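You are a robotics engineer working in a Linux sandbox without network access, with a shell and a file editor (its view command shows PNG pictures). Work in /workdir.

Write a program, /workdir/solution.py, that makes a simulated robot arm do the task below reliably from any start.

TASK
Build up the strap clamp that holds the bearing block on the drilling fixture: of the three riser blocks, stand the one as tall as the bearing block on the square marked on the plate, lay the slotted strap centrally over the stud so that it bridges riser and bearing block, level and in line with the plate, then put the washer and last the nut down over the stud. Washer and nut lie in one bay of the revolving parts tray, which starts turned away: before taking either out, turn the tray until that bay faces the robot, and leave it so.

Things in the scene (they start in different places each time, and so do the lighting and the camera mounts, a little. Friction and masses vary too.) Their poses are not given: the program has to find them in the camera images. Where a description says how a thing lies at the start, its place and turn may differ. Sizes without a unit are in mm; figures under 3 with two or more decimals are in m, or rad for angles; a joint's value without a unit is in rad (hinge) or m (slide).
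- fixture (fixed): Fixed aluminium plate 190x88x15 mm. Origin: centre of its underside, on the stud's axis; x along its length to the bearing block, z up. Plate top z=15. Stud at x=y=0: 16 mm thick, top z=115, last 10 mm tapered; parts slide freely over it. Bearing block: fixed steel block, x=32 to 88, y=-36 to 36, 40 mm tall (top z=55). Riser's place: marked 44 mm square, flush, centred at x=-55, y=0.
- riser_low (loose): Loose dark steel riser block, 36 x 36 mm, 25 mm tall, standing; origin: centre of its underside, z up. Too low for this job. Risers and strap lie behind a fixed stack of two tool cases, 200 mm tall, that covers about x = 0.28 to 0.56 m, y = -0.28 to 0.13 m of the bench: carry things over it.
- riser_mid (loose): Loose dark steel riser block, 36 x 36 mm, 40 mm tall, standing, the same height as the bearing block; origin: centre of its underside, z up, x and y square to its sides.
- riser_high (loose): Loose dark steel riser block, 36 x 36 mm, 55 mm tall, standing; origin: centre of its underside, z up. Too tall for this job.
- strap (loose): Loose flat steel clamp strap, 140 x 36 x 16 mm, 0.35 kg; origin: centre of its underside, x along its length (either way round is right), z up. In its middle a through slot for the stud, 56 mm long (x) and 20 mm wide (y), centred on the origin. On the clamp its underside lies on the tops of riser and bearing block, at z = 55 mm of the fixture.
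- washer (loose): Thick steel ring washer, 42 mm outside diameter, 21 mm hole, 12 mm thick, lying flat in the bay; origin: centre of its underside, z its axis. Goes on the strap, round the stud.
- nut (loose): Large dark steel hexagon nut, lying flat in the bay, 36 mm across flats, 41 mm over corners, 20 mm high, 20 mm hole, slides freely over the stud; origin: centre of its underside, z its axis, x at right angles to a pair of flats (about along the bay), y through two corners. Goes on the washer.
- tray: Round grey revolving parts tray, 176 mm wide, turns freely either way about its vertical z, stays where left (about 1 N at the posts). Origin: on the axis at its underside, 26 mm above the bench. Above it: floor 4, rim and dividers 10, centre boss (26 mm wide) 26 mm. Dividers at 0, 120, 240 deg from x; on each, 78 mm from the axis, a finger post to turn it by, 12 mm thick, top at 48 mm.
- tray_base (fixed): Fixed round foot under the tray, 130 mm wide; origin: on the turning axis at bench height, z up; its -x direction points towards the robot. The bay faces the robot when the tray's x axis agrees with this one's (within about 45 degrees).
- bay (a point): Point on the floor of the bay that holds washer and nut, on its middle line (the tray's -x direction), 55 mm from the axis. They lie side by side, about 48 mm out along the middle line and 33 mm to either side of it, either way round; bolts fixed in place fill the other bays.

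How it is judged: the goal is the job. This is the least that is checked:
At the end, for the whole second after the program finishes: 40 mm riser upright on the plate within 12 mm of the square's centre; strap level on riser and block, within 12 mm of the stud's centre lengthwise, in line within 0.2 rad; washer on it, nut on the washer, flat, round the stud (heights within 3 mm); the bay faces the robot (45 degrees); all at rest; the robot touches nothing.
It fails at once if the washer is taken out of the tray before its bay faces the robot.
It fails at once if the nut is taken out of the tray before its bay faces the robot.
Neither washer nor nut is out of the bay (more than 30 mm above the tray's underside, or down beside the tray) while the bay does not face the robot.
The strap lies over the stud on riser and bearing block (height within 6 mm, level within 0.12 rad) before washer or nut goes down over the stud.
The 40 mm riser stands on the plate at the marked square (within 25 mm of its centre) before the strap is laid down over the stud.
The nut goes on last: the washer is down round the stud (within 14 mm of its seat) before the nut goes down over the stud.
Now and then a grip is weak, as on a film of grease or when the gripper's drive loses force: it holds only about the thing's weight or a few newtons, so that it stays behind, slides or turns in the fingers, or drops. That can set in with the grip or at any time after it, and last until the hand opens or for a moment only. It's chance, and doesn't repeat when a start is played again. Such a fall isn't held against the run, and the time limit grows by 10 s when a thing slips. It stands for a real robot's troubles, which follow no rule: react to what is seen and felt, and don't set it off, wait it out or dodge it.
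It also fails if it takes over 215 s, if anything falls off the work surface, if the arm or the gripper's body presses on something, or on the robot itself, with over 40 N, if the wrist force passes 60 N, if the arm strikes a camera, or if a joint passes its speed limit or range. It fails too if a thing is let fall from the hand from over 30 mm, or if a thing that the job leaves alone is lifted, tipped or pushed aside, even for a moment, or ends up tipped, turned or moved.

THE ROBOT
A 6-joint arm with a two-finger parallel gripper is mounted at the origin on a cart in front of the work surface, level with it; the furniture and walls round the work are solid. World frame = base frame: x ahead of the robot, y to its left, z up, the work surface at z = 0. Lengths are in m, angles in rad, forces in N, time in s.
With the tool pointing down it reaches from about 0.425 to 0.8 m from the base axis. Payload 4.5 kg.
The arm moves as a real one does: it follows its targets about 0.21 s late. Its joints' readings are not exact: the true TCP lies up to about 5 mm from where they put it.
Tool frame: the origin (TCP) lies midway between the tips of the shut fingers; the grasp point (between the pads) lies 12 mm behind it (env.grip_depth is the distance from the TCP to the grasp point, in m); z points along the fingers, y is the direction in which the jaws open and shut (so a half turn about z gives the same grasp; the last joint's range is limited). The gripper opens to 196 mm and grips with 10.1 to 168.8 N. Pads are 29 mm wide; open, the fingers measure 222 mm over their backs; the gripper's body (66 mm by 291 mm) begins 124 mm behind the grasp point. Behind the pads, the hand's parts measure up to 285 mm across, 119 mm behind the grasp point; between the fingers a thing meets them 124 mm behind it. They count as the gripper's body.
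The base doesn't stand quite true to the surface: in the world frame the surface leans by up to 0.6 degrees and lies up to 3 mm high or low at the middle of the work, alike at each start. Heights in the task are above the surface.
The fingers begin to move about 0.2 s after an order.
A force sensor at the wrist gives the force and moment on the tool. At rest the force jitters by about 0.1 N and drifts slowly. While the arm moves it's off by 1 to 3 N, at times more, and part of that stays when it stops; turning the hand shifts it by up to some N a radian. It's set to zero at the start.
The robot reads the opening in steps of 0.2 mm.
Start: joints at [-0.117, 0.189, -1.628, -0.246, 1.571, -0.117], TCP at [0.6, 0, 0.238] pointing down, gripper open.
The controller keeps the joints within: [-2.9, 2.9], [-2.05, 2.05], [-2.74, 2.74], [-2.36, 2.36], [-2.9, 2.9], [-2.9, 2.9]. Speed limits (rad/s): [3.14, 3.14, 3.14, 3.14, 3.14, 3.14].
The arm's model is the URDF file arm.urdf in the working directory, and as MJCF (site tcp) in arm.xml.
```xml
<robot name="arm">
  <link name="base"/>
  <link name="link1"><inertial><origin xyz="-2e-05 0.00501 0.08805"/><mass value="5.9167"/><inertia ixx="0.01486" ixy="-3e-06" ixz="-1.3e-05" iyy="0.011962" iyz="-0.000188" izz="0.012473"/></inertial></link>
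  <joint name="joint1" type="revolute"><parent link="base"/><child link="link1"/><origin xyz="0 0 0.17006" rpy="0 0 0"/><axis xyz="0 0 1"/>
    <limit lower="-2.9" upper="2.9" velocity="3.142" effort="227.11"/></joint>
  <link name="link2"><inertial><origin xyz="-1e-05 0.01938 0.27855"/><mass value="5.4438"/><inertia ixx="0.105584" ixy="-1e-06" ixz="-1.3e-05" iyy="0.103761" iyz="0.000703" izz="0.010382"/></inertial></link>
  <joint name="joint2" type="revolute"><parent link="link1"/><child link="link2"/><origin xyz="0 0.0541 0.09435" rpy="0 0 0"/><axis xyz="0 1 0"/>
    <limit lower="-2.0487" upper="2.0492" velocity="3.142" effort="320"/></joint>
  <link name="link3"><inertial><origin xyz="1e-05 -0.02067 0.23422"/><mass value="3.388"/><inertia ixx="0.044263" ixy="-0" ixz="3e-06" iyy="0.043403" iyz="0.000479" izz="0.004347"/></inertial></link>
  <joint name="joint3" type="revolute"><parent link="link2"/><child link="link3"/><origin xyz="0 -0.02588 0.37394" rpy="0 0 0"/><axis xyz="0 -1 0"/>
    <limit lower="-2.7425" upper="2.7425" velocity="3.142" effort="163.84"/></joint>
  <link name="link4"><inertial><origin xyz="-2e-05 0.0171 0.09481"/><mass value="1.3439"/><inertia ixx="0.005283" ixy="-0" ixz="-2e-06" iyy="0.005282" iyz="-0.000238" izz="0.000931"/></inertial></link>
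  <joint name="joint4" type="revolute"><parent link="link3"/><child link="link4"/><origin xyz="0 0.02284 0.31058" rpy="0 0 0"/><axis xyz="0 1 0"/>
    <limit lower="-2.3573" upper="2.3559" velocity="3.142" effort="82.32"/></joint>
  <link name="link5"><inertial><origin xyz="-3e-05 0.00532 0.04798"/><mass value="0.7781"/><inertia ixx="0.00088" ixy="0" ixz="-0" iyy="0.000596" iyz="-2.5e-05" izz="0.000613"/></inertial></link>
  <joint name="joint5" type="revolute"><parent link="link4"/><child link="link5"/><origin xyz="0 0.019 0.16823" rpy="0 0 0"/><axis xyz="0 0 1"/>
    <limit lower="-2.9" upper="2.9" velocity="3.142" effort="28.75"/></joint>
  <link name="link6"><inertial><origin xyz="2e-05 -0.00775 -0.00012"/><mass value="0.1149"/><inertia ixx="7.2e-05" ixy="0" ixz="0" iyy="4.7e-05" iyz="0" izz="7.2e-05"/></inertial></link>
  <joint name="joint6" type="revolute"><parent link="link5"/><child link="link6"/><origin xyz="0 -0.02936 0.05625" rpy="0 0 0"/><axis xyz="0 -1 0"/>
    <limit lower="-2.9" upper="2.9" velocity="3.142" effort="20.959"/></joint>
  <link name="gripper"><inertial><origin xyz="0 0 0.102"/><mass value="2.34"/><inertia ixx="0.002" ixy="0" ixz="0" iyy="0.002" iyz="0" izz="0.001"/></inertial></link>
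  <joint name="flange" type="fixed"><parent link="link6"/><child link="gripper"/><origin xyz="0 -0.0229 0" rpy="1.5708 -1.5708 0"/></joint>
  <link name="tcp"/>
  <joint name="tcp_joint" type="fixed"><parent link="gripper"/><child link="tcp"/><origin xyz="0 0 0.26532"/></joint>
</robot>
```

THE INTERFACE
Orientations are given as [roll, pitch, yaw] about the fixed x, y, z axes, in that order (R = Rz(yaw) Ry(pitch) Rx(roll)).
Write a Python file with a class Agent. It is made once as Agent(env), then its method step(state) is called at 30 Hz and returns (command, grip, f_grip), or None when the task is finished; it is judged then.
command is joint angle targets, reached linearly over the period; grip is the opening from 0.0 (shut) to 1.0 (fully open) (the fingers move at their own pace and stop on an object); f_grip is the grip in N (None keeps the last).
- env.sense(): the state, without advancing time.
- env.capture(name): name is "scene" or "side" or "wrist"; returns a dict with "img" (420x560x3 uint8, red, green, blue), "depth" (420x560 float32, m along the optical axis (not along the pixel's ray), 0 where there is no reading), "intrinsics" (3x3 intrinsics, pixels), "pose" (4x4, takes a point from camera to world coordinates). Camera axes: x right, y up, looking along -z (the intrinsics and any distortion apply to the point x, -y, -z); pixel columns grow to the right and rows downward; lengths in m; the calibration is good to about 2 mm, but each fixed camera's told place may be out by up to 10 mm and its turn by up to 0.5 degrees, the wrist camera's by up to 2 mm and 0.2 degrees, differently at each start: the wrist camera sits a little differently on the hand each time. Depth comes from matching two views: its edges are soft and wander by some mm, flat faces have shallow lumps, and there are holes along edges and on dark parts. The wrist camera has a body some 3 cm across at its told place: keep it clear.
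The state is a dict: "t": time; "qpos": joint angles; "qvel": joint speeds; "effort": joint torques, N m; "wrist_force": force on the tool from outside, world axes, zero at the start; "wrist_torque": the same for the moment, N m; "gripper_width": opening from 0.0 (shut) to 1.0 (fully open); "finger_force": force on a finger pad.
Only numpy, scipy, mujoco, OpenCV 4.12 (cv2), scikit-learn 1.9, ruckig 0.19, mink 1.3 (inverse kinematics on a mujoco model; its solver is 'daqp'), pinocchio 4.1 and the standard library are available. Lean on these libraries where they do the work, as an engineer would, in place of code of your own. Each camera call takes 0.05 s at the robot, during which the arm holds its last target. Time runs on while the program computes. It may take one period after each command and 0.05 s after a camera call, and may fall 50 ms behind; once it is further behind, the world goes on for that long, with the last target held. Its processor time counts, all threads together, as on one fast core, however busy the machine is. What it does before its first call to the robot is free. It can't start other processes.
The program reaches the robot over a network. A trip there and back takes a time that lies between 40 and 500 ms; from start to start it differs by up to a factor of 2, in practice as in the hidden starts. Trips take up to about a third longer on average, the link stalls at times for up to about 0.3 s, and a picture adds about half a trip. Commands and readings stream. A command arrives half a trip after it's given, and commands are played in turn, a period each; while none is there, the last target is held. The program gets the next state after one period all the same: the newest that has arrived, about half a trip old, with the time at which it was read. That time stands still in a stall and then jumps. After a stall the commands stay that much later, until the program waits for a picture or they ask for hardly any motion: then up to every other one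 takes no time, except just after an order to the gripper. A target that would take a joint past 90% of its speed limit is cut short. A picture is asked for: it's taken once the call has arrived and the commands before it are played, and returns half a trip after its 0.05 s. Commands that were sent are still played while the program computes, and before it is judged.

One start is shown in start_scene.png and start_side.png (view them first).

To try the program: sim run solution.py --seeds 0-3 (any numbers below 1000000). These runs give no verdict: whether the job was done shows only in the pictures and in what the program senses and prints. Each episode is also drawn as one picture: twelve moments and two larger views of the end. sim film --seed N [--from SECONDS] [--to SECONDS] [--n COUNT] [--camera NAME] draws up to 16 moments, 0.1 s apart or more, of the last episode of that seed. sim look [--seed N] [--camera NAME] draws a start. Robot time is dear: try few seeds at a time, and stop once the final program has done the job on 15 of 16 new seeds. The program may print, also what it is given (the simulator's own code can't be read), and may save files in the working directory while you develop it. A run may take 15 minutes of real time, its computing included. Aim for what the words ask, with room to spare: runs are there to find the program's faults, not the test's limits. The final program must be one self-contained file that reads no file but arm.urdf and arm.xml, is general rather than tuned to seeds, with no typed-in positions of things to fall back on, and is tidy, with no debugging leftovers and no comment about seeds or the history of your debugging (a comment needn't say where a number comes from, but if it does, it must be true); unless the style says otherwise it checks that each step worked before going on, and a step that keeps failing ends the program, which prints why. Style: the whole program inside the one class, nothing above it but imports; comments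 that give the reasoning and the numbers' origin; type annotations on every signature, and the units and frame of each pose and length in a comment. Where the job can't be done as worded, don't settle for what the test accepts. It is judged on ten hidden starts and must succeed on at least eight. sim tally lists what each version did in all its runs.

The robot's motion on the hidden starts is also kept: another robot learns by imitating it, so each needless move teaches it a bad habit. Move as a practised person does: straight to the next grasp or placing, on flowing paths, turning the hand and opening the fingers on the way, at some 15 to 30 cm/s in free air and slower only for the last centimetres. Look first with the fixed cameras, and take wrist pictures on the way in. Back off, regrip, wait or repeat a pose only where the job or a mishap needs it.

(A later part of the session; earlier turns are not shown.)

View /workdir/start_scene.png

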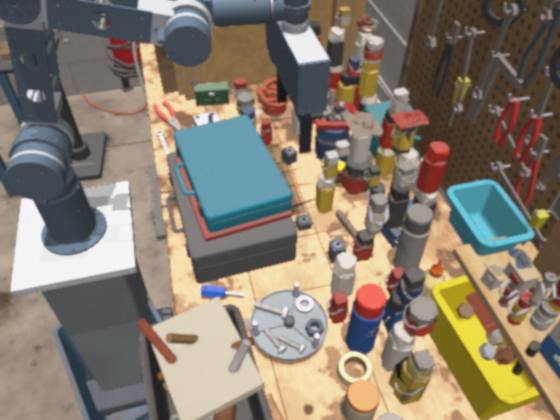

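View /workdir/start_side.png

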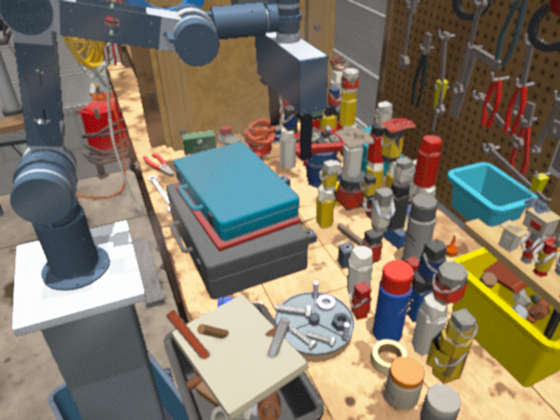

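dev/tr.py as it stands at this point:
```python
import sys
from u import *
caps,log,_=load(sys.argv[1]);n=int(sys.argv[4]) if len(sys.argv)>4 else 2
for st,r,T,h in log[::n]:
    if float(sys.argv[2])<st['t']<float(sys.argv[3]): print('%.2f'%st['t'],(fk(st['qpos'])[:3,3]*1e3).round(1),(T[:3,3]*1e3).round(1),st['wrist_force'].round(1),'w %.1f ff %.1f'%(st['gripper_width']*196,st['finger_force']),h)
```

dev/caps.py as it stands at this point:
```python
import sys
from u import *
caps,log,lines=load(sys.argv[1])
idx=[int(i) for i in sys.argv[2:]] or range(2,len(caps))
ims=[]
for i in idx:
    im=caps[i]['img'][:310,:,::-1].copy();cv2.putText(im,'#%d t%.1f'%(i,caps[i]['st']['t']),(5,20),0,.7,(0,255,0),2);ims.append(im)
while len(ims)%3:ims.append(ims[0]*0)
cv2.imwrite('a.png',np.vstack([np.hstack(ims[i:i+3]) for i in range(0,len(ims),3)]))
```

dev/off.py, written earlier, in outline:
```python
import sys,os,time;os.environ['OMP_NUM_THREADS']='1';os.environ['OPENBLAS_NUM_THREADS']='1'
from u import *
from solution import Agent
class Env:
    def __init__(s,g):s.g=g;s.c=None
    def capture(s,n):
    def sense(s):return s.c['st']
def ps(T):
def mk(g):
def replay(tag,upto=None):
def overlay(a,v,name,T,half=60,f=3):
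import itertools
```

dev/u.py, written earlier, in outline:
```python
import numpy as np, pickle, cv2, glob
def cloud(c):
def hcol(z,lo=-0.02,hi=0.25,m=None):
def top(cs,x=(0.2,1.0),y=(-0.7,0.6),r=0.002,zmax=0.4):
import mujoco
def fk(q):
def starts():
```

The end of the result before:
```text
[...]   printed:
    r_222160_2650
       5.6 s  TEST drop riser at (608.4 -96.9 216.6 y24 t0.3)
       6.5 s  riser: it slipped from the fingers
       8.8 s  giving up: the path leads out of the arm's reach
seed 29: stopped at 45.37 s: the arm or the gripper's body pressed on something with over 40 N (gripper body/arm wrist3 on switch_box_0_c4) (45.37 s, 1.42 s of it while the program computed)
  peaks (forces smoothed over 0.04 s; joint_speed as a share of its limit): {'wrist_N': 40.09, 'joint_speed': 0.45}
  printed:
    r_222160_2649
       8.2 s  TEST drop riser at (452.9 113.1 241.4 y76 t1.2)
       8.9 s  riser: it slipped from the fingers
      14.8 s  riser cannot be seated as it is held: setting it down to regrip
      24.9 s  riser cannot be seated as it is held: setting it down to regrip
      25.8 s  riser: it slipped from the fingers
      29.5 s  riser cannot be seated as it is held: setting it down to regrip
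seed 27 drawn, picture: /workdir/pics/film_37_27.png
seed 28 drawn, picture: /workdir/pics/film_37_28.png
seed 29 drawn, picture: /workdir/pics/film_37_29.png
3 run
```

```bash
cd /workdir; cat data/r_*2647.txt data/r_*2650.txt data/r_*2649.txt; head -40 data/r_*2611.txt; cd dev; python tr.py 2611 4.4 5.8 2;python tr.py 2611 21.2 22.7 2; python caps.py 2649
```

View /workdir/dev/a.png

View /workdir/pics/film_37_27.png

```text
   0.0 #2 find riser (699.3 129.4 19.1 y-22 t0.2) 0.60
   0.0 #2 find strap None 
   0.0 grasp (692.7 132.2 15.9 y-23 t14.8) open 48 True
   2.4   move 2.4s to (639.4 153.8 233.4 y-23 t14.8) ok=True Fmax [1.6 2.2 1.6] w 48.1 ff 0.0
   2.6 #3 find riser (697.9 129.3 19.8 y-20 t0.2) 0.93
   2.6 grasp (698.0 129.8 14.0 y70 t5.0) open 48 True
   2.6 ** no grasp of the riser keeps well clear of the clutter: going in slowly
   6.4   move 3.8s to (698.0 129.8 14.0 y70 t5.0) ok=True Fmax [1.6 2.3 2.8] w 47.9 ff 0.0
   8.7 ** TEST drop riser at (493.8 211.8 198.6 y99 t1.0)
   9.3   move 2.2s to (443.4 236.2 200.0 y106 t0.0) ok=True Fmax [3.8 3.4 5.1] w 36.0 ff 0.0
   9.5 ** riser: it slipped from the fingers
   9.5 grasp (444.5 236.0 22.9 y106 t5.0) open 48 False
  10.3   move 0.9s to (441.8 245.2 132.4 y106 t5.0) ok=True Fmax [1.6 2.9 2.4] w 47.9 ff 0.0
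  10.6 #5 find riser (436.1 179.2 16.6 y12 t0.3) 1.00
  10.6 grasp (435.1 184.0 21.6 y102 t44.8) open 48 False
   0.0 #2 find riser (631.0 -119.7 18.8 y20 t0.2) 0.81
   0.0 #2 find strap (606.2 160.5 8.2 y71 t0.2) 0.96
   0.0 grasp (623.5 -122.5 21.8 y20 t0.2) open 48 False
   2.2   move 2.2s to (623.7 -123.0 151.8 y20 t0.2) ok=True Fmax [1.5 2.7 2.1] w 48.7 ff 0.0
   2.5 #3 find riser (629.5 -117.2 19.8 y21 t0.4) 0.86
   2.5 grasp (622.0 -120.0 12.8 y21 t0.4) open 48 False
   3.9   move 1.4s to (622.0 -120.0 12.8 y21 t0.4) ok=True Fmax [1.7 1.1 3.1] w 47.9 ff 0.0
   5.6 ** TEST drop riser at (608.4 -96.9 216.6 y24 t0.3)
   6.5 ** riser: it slipped from the fingers
   7.5   move 1.0s to (539.1 -15.3 230.0 y30 t0.0) ok=True Fmax [1.4 2.9 1.2] w 47.7 ff 0.0
   7.8 #4 find riser (580.7 -108.4 15.7 y41 t0.4) 0.96
   7.8 grasp (584.5 -105.1 20.6 y41 t44.9) open 48 True
   8.8 ** giving up: the path leads out of the arm's reach
   0.0 #2 find riser (559.6 -308.8 18.9 y167 t0.4) 0.72
   0.0 #2 find strap (655.9 169.0 8.9 y90 t0.4) 0.99
   0.0 grasp (559.6 -308.7 11.9 y77 t0.4) open 48 False
   3.2   move 3.2s to (560.1 -309.6 151.9 y77 t0.4) ok=True Fmax [3.6 2.6 2.6] w 47.9 ff 0.0
   3.5 #3 find riser (559.7 -306.7 19.1 y164 t0.5) 1.00
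   3.5 grasp (559.8 -306.2 13.4 y74 t5.4) open 48 False
   5.0   move 1.4s to (559.8 -306.2 13.4 y74 t5.4) ok=True Fmax [2.9 1.6 3.2] w 47.9 ff 0.0
   8.2 ** TEST drop riser at (452.9 113.1 241.4 y76 t1.2)
   8.9 ** riser: it slipped from the fingers
   8.9 grasp (430.9 208.9 13.9 y77 t4.6) open 48 False
   9.8   move 0.9s to (432.9 217.5 123.6 y77 t4.6) ok=True Fmax [2.8 2.1 2.3] w 47.5 ff 0.0
  10.1 #4 find riser (422.3 157.1 23.7 y180 t21.3) 0.74
  11.4   move 1.3s to (419.5 132.8 230.0 y65 t0.0) ok=True Fmax [3.  3.4 3.1] w 47.9 ff 0.0
  11.7 #5 find riser (422.8 155.8 24.0 y-92 t66.9) 0.89
  11.7 grasp (422.8 158.4 30.4 y89 t21.9) open 48 False
  13.9   move 2.2s to (422.8 158.4 30.4 y89 t21.9) ok=True Fmax [3.4 2.2 3.3] w 47.9 ff 0.0
  14.8 ** riser cannot be seated as it is held: setting it down to regrip
  17.0   move 2.2s to (462.2 -64.4 300.0 y86 t0.0) ok=True Fmax [4.3 3.5 5.1] w 35.8 ff 18.0
  17.3 #6 find riser (459.9 -63.8 293.0 y-93 t45.9) 0.66
  17.3 hand (-0.0 -0.0 7.0 y-180 t45.0) -> (-1.9 -0.0 6.2 y-180 t45.7)
  19.1   move 1.8s to (464.4 -28.8 220.1 y90 t44.3) ok=True Fmax [3.5 2.6 5. ] w 35.8 ff 18.0
  20.8   move 0.9s to (464.4 48.1 298.8 y90 t44.3) ok=True Fmax [3.  3.1 2.8] w 47.7 ff 0.0
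  20.8 grasp (464.4 -39.6 222.1 y90 t45.0) open 48 False
  22.5   move 1.6s to (464.4 -117.4 299.9 y90 t45.0) ok=True Fmax [4.3 3.1 2.1] w 47.9 ff 0.0
  22.8 #7 find riser (464.7 -32.4 217.3 y-69 t89.4) 0.98
  22.8 grasp (464.7 -37.7 222.4 y89 t45.6) open 48 False
  24.1   move 1.3s to (464.7 -37.7 222.4 y89 t45.6) ok=True Fmax [3.6 3.1 3.9] w 47.9 ff 0.0
  24.9 ** riser cannot be seated as it is held: setting it down to regrip
  25.8 ** riser: it slipped from the fingers
  26.5   move 0.8s to (460.4 -78.8 300.0 y84 t0.0) ok=True Fmax [3.5 3.2 3. ] w 47.7 ff 0.0
  26.8 #8 find riser (462.2 -42.5 215.3 y-52 t89.6) 1.00
  26.8 grasp (462.1 -47.8 220.5 y89 t45.4) open 48 False
  28.7   move 1.8s to (462.1 -47.8 220.5 y89 t45.4) ok=True Fmax [3.  2.7 2.6] w 47.9 ff 0.0
  29.5 ** riser cannot be seated as it is held: setting it down to regrip
  30.6   move 1.1s to (462.2 -64.4 300.0 y86 t0.0) ok=True Fmax [4.1 2.5 4. ] w 35.8 ff 17.9
  30.9 #9 find riser (461.5 -62.3 292.0 y87 t45.8) 0.96
  30.9 hand (-0.0 0.0 7.5 y0 t45.0) -> (0.9 0.0 7.3 y0 t45.0)
  32.7   move 1.8s to (464.4 -30.1 224.8 y90 t45.0) ok=True Fmax [3.  2.5 5.4] w 35.8 ff 17.9
  34.4   move 0.9s to (464.4 47.7 302.6 y90 t45.0) ok=True Fmax [3.4 2.5 2.2] w 47.7 ff 0.0
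  34.4 grasp (464.4 -34.5 212.1 y90 t0.0) open 48 False
  35.5   move 1.1s to (464.4 -34.5 322.1 y90 t0.0) ok=True Fmax [3.5 4.1 2.6] w 47.9 ff 0.0
  35.8 #10 find riser (463.7 -32.7 217.4 y89 t0.6) 0.93
  35.8 grasp (463.6 -32.6 210.4 y89 t0.6) open 48 False
  37.1   move 1.3s to (463.6 -32.6 210.4 y89 t0.6) ok=True Fmax [3.4 2.1 2.8] w 47.9 ff 0.0
  40.6   move 2.7s to (588.9 -360.6 200.0 y-78 t0.0) ok=True Fmax [3.5 3.5 4.1] w 35.8 ff 18.0
  41.0 #11 find riser (591.3 -358.7 207.6 y-78 t0.2) 0.98
  41.0 hand (0.0 -0.0 -6.9 y-0 t0.0) -> (0.2 -0.0 -7.1 y-0 t0.0)
  41.0 #11 find fixture None 
  44.3   move 3.3s to (575.0 335.5 200.0 y-1 t0.0) ok=True Fmax [1.5 5.5 3.8] w 35.8 ff 18.0
  44.6 #12 find riser (575.6 335.6 207.8 y-2 t0.2) 0.98
  44.6 hand (0.2 -0.0 -7.1 y-0 t0.0) -> (0.3 -0.0 -7.1 y-0 t0.0)
  44.6 #12 find fixture None 
   0.0 #2 find riser (605.6 -171.3 18.8 y3 t0.5) 0.87
   0.0 #2 find strap (679.0 134.0 8.7 y112 t0.5) 0.95
   0.0 grasp (605.5 -171.3 11.8 y3 t0.5) open 48 False
   2.3   move 2.3s to (606.1 -172.0 121.8 y3 t0.5) ok=True Fmax [0.9 2.2 1.7] w 48.1 ff 0.0
   2.6 #3 find riser (607.0 -169.7 19.7 y3 t0.5) 1.00
   2.6 grasp (607.0 -169.6 12.8 y3 t0.5) open 48 False
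   4.0   move 1.3s to (607.0 -169.6 12.8 y3 t0.5) ok=True Fmax [1.  1.5 3.3] w 47.9 ff 0.0
   5.7 ** riser: it slipped from the fingers
   5.7 grasp (606.4 -169.1 11.1 y3 t0.7) open 48 False
   6.3   move 0.6s to (607.1 -170.3 121.1 y3 t0.7) ok=True Fmax [1.3 1.9 3.8] w 47.9 ff 0.0
   6.6 #4 find riser (606.0 -167.8 19.7 y4 t0.5) 0.93
   6.6 grasp (606.0 -167.8 12.7 y4 t0.5) open 48 False
   7.9   move 1.3s to (606.0 -167.8 12.7 y4 t0.5) ok=True Fmax [0.9 0.9 2.8] w 47.9 ff 0.0
  11.7   move 2.9s to (416.4 253.3 200.0 y63 t0.0) ok=True Fmax [1.8 2.7 5.8] w 35.8 ff 18.0
  12.0 #5 find riser (415.5 252.3 208.6 y63 t0.4) 1.00
  12.0 hand (0.0 0.0 -7.0 y0 t0.0) -> (0.0 0.0 -7.1 y0 t0.0)
  12.0 #5 find fixture (537.0 271.8 -0.0 y94 t0.5) 
  14.4   move 2.4s to (541.0 216.9 28.3 y94 t0.5) ok=True Fmax [2.4 2.1 5.1] w 35.8 ff 18.0
  16.1   move 0.9s to (542.0 216.9 138.3 y94 t0.5) ok=True Fmax [1.2 1.5 2.3] w 47.7 ff 0.0
  16.4 fixture (536.2 273.0 1.1 y94 t0.4)
  16.4 #6 find riser (541.5 216.9 35.9 y94 t0.5) 0.91
  16.4 ** riser is in place
  16.4 grasp (670.4 130.6 13.4 y21 t14.9) open 152 False
  18.1   move 1.7s to (644.5 119.4 119.8 y21 t14.9) ok=True Fmax [1.2 1.8 3.1] w 152.1 ff 0.0
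  18.4 #7 find strap (678.8 133.3 8.1 y111 t0.6) 1.00
  18.4 grasp (678.3 133.0 11.6 y21 t9.7) open 152 True
  18.4 ** no grasp of the strap keeps well clear of the clutter: going in slowly
  20.9   move 2.5s to (678.3 133.0 11.6 y21 t9.7) ok=True Fmax [1.3 1.2 5. ] w 152.1 ff 0.0
  22.6 ** strap: it slipped from the fingers
  22.6 grasp (677.1 132.8 8.1 y21 t9.7) open 152 True
  23.4   move 0.9s to (652.6 121.8 165.8 y21 t9.7) ok=True Fmax [1.1 0.6 4. ] w 149.6 ff 0.0
  23.8 #8 find strap (676.8 135.4 8.1 y111 t0.6) 0.94
  23.8 grasp (676.2 135.1 11.5 y21 t9.7) open 152 True
  23.8 ** no grasp of the strap keeps well clear of the clutter: going in slowly
  25.6   move 1.9s to (676.2 135.1 11.5 y21 t9.7) ok=True Fmax [1.1 0.9 2.5] w 152.1 ff 0.0
  28.4   move 1.8s to (493.4 181.0 235.0 y37 t0.0) ok=True Fmax [2.5 1.9 7.3] w 139.4 ff 18.0
  28.7 #9 find riser (541.3 217.5 35.1 y95 t0.5) 0.89
  29.9   move 1.2s to (536.6 272.7 162.1 y4 t9.6) ok=True Fmax [2. 2. 6.] w 139.4 ff 18.0
  30.2 #10 find strap (536.8 271.6 163.9 y94 t0.5) 0.98
  30.2 hand (0.0 0.0 3.5 y-90 t10.0) -> (0.3 0.0 3.2 y-90 t10.0)
4.45 [ 607.  -169.6   12.9] [ 607.  -169.6   12.8] [ 0.2  0.2 -0.1] w 47.9 ff 0.0 None
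4.52 [ 607.  -169.6   12.8] [ 607.  -169.6   12.8] [-0.   0.3 -0.1] w 47.9 ff 0.0 None
4.58 [ 607.  -169.6   12.8] [ 607.  -169.6   12.8] [ 0.2  0.2 -0.1] w 47.2 ff 0.0 None
4.65 [ 607.  -169.6   12.8] [ 607.  -169.6   12.8] [-1.8 -5.1  0. ] w 37.5 ff 0.0 None
4.72 [ 607.1 -169.5   12.8] [ 607.  -169.6   12.8] [-0.2  0.6  0.2] w 35.8 ff 18.0 None
4.78 [ 607.1 -169.5   12.8] [ 607.  -169.6   12.8] [-0.2  0.5  0.4] w 35.8 ff 18.0 riser
4.85 [ 607.1 -169.5   12.8] [ 607.  -169.6   13.6] [-0.1  0.6  0.4] w 35.8 ff 18.0 riser
4.91 [ 607.1 -169.5   12.8] [ 607.  -169.6   16.6] [0.1 0.4 0. ] w 35.8 ff 18.0 riser
4.98 [ 607.1 -169.5   12.8] [ 607.  -169.7   23. ] [0.1 0.4 0.1] w 35.8 ff 18.0 riser
5.05 [ 607.1 -169.5   12.8] [ 607.1 -169.8   33. ] [ 0.2  0.4 -0. ] w 35.8 ff 18.0 riser
5.12 [ 606.9 -169.5   12.8] [ 607.1 -169.8   46.5] [ 0.7 -0.1 -1.2] w 35.8 ff 18.0 riser
5.18 [ 605.8 -169.    13.8] [ 607.  -169.7   63.1] [-0.1  0.4 -4.4] w 35.8 ff 18.0 riser
5.24 [ 605.4 -168.8   17.8] [ 606.5 -168.6   81.3] [-0.2  0.4 -4.4] w 35.8 ff 18.0 riser
5.32 [ 605.8 -169.    27.8] [ 605.  -165.3   99.5] [ 0.1  0.  -3.8] w 35.8 ff 18.0 riser
5.38 [ 606.2 -169.2   40.3] [ 602.6 -159.9  117.1] [ 0.1 -1.1 -1.9] w 31.6 ff 0.0 riser
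5.45 [ 606.6 -168.9   56.3] [ 599.8 -153.8  133.2] [ 0.2 -0.9 -1. ] w 8.5 ff 0.0 None
5.52 [ 606.3 -167.2   74.3] [ 597.9 -149.5  144. ] [-0.3 -0.9  0.5] w 2.1 ff 0.0 None
5.58 [ 605.3 -164.    92.8] [ 597.3 -148.1  147.4] [-0.5 -0.5 -0.5] w 0.6 ff 0.0 None
5.64 [ 603.7 -160.   108.6] [ 597.2 -148.   147.6] [ 0.2 -0.1 -0.4] w 0.4 ff 0.0 None
5.72 [ 601.3 -154.1  128. ] [ 597.3 -148.2  147.5] [-1.3 -0.3  1.7] w 0.4 ff 0.0 None
5.78 [ 599.8 -150.3  140.1] [ 597.8 -149.2  146.2] [0.1 1.9 3.1] w 0.4 ff 0.0 None
21.24 [678.2 133.   12.2] [678.3 133.   11.6] [ 0.1  0.4 -0.3] w 152.1 ff 0.0 None
21.30 [678.2 133.   12. ] [678.3 133.   11.6] [ 0.1  0.3 -0.2] w 152.1 ff 0.0 None
21.38 [678.3 133.   11.9] [678.3 133.   11.6] [ 0.1  0.3 -0. ] w 152.1 ff 0.0 None
21.44 [678.3 133.   11.8] [678.3 133.   11.6] [-0.   0.3 -0. ] w 152.1 ff 0.0 None
21.50 [678.3 133.   11.7] [678.3 133.   11.6] [ 0.1  0.2 -0.1] w 152.1 ff 0.0 None
21.57 [678.3 133.   11.7] [678.3 133.   11.6] [ 0.   0.1 -0. ] w 152.1 ff 0.0 None
21.64 [678.3 133.   11.7] [678.3 133.   11.6] [ 0.1  0.3 -0.1] w 147.3 ff 0.0 None
21.71 [678.3 133.   11.6] [678.3 133.   11.6] [ 0.2  0.8 -0. ] w 139.4 ff 18.0 None
21.77 [678.3 133.   11.6] [678.3 133.   11.6] [ 0.3  0.3 -0.1] w 139.4 ff 18.0 None
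21.83 [678.3 133.   11.6] [678.2 133.   11.8] [ 0.4  0.4 -0. ] w 139.4 ff 18.0 strap
21.89 [678.3 133.   11.6] [678.  132.9  13.5] [0.3 0.4 0. ] w 139.4 ff 18.0 strap
21.98 [678.3 133.   11.6] [677.2 132.6  18.1] [ 0.3  0.4 -0.1] w 139.4 ff 18.0 strap
22.04 [678.3 133.   11.6] [676.  132.   26.2] [0.3 0.4 0. ] w 139.4 ff 18.0 strap
22.10 [678.3 133.   11.6] [674.2 131.2  37.7] [ 0.4  0.4 -0.1] w 139.4 ff 18.0 strap
22.18 [678.  132.9  12.2] [671.8 130.1  52.7] [ 0.5  0.4 -3.6] w 139.4 ff 18.0 strap
22.23 [677.3 132.9  14.9] [669.1 128.9  70.1] [ 0.1  0.4 -3.5] w 138.8 ff 17.9 strap
22.30 [676.6 132.5  21.9] [666.3 127.6  88.3] [ 0.4  0.6 -0.8] w 120.1 ff 0.0 None
22.37 [675.2 131.9  32.2] [663.9 126.6 103.7] [ 0.2  0.7 -2. ] w 90.7 ff 0.0 None
22.43 [673.3 131.   45.8] [662.7 126.  111.5] [-0.3  1.3 -1.1] w 61.2 ff 0.0 None
22.51 [670.5 129.7  64.2] [662.4 125.9 113. ] [ 0.4 -0.2 -0.5] w 27.9 ff 0.0 None
22.57 [668.  128.4  82.4] [662.4 125.9 113. ] [-0.3  0.1 -0.7] w 7.1 ff 0.0 None
```

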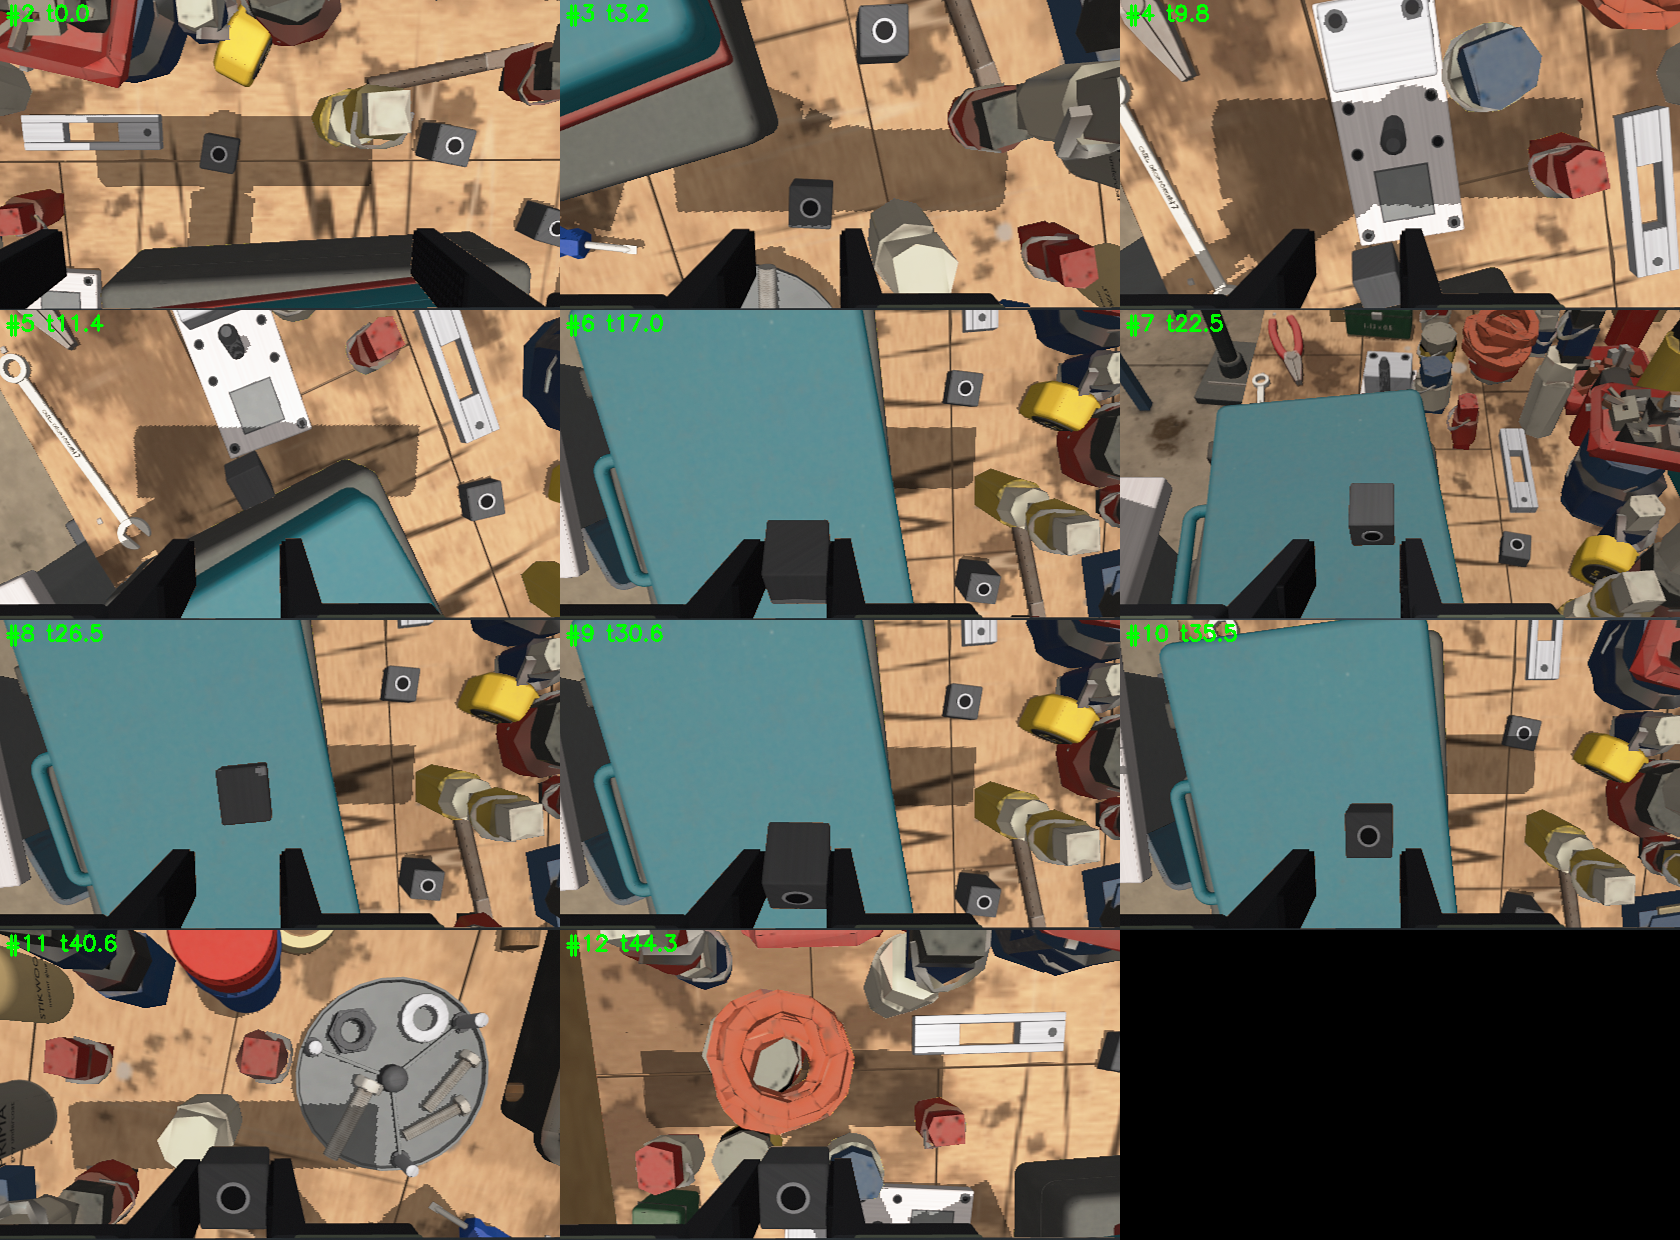

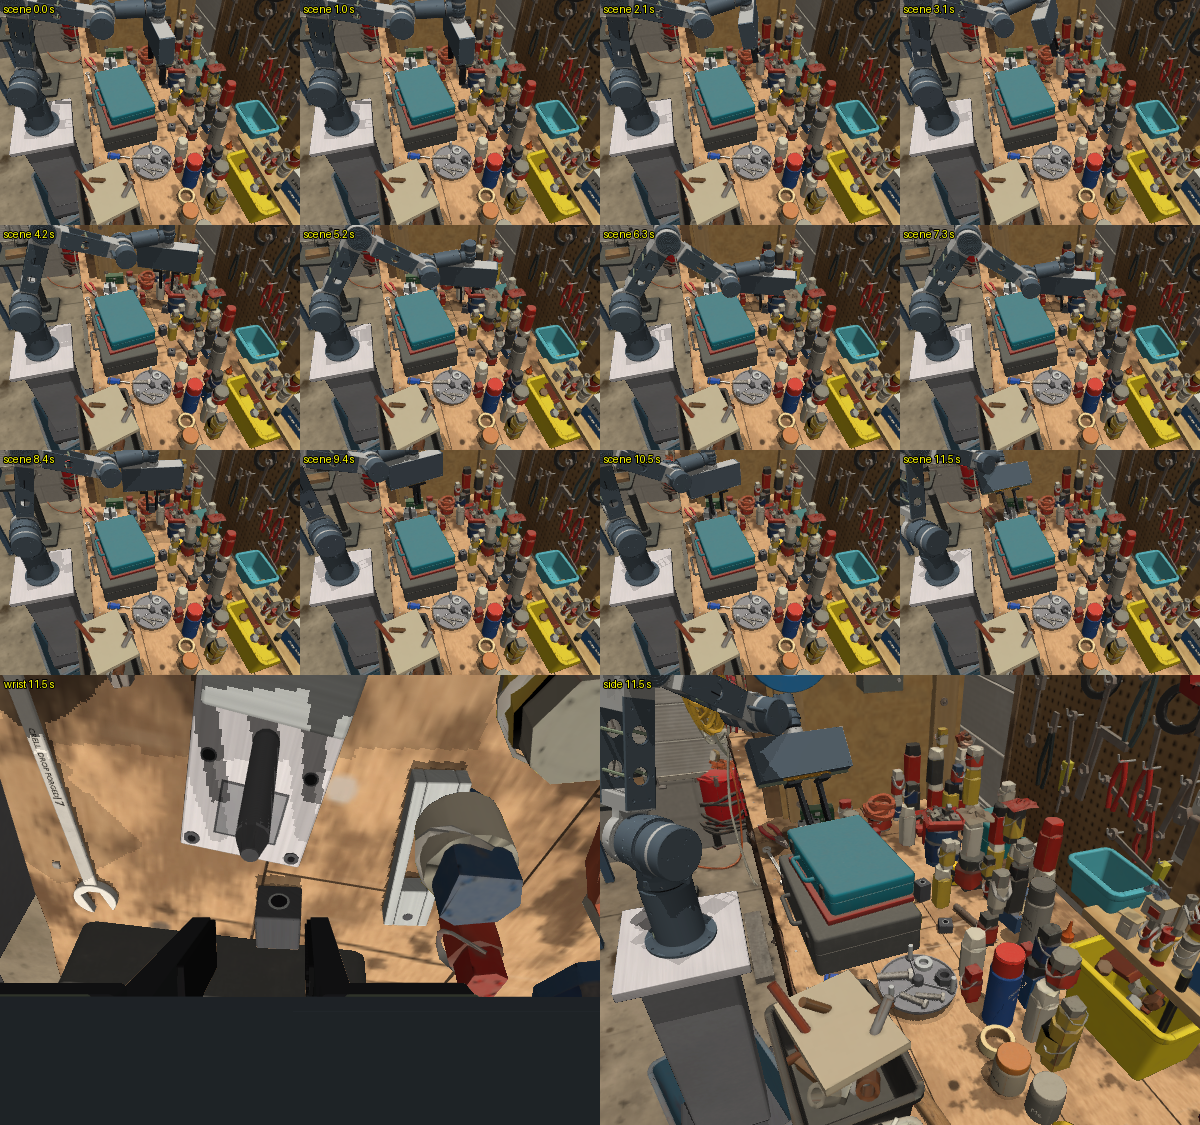

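```bash
cd /workdir/dev; cat > t16.py <<'E'
from off import *
import u
for tag in ('2647','2649','1615'):
    caps,log,_=load(tag)
    st=log[-1][0];T=fk(st['qpos']);print(tag,ps(T),ps(log[-1][2]),st['qpos'],[ (u._d.xanchor[j]).round(3) for j in (3,4,5)])
caps=load('2649')[0];a,e=mk({**{c['name']:c for c in caps[:3]},'st':caps[0]['st']})
ims=[]
for cs in (caps[:2],caps[2:]):
    I,Z=top(cs,x=(-.1,1.0),y=(-.8,.8),r=.002,zmax=1.0);ims.append(np.vstack([I,hcol(Z,-.02,.8,Z>-.5)]))
w=a.wall_distance(a.height_map());print([(x,[round(float(w[a.cells(np.array([x,y]))]),2) for y in(-.45,-.35,.25,.35,.45)]) for x in (.3,.4,.5,.6,.7)])
cv2.imwrite('dev/a.png',np.hstack(ims))
# limits
rng=np.random.default_rng(0)
for q in ([-0.117, 0.189, -1.628, -0.246, 1.571, -0.117],):
    fk(np.array(q));print(u._d.xanchor.round(4))
# support
for tag in ('2647','2650','2649','2611'):
  for i,a,v,c in replay(tag):
    if a.held or 'riser' not in a.poses: continue
    p=a.find('riser',v,a.poses['riser'])
    if p is None: continue
    pts,_=a.window(v,p[:3,3],.048);gap=a.distance('riser',a.apply(np.linalg.inv(p),np.c_[pts[:,:2],np.full(len(pts),p[2,3])]));ar=pts[(gap>.003)&(gap<.018),2]-(p[2,3]-abs(p[2,:3])@a.SIZE['riser']/2);ar=ar[abs(ar)<.008]
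    if len(ar):print(tag,i,ps(p),(np.percentile(ar,[10,50,90])*1e3).round(1))
E
python t16.py
```

View /workdir/dev/a.png

```text
2647 (423.5 263.4 119.0 yaw 103.6 tilt 30.5) (416.8 275.2 118.3 yaw 102.6 tilt 42.5) [ 0.6953  0.2676 -1.8767 -0.2857  1.1175 -1.0364] [array([0.244, 0.27 , 0.457]), array([0.355, 0.388, 0.409]), array([0.399, 0.407, 0.367])]
2649 (569.5 335.9 211.1 yaw -7.5 tilt 0.0) (548.1 337.0 213.4 yaw -29.9 tilt 0.0) [ 0.4269  0.3674 -1.4793 -0.2755  1.5705  0.557 ] [array([0.373, 0.226, 0.529]), array([0.518, 0.313, 0.529]), array([0.57 , 0.336, 0.499])]
1615 (444.0 295.4 189.9 yaw -80.2 tilt 0.2) (444.2 295.3 190.2 yaw -80.2 tilt 0.1) [ 0.4543  0.0606 -1.941  -0.4286  1.5725  1.8532] [array([0.252, 0.18 , 0.508]), array([0.394, 0.271, 0.508]), array([0.445, 0.295, 0.478])]
[(0.3, [0.56, 0.58, 0.26, 0.16, 0.08]), (0.4, [0.46, 0.48, 0.25, 0.15, 0.05]), (0.5, [0.36, 0.38, 0.26, 0.16, 0.08]), (0.6, [0.26, 0.28, 0.27, 0.19, 0.09]), (0.7, [0.18, 0.19, 0.17, 0.19, 0.09])]
[[0.     0.     0.1701]
 [0.0063 0.0537 0.2644]
 [0.0731 0.0198 0.6317]
 [0.3749 0.0073 0.556 ]
 [0.5442 0.0066 0.556 ]
 [0.6    0.     0.5266]]
2647 3 (697.9 129.3 19.8 yaw -19.9 tilt 0.2) [-2.3 -1.1  0.3]
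2647 5 (436.1 179.2 16.6 yaw 12.2 tilt 0.3) [1.1 2.7 3.8]
2650 3 (629.5 -117.2 19.6 yaw 21.1 tilt 0.4) [-2.1 -0.8  0.4]
2650 4 (580.7 -108.4 15.6 yaw 40.9 tilt 0.4) [2.  3.3 4.7]
2649 3 (559.7 -306.7 19.1 yaw 164.4 tilt 0.5) [-2.2 -1.   0.2]
2649 5 (422.8 155.8 24.0 yaw -91.5 tilt 66.9) [-1.5 -0.1  2.3]
2649 7 (464.7 -32.4 217.3 yaw -69.3 tilt 89.4) [-0.6  0.5  1.6]
2649 8 (462.2 -42.5 215.3 yaw -52.1 tilt 89.6) [-0.5  0.5  1.7]
2649 10 (463.7 -32.7 217.4 yaw 88.8 tilt 0.6) [-0.7  0.4  1.5]
2611 3 (607.0 -169.7 19.7 yaw 3.0 tilt 0.5) [-2.4 -1.   0.3]
2611 4 (606.0 -167.8 19.7 yaw 3.9 tilt 0.5) [-2.5 -1.1  0.2]
2611 6 (541.5 216.9 35.9 yaw 93.7 tilt 0.5) [-0.6  0.4  1.7]
```

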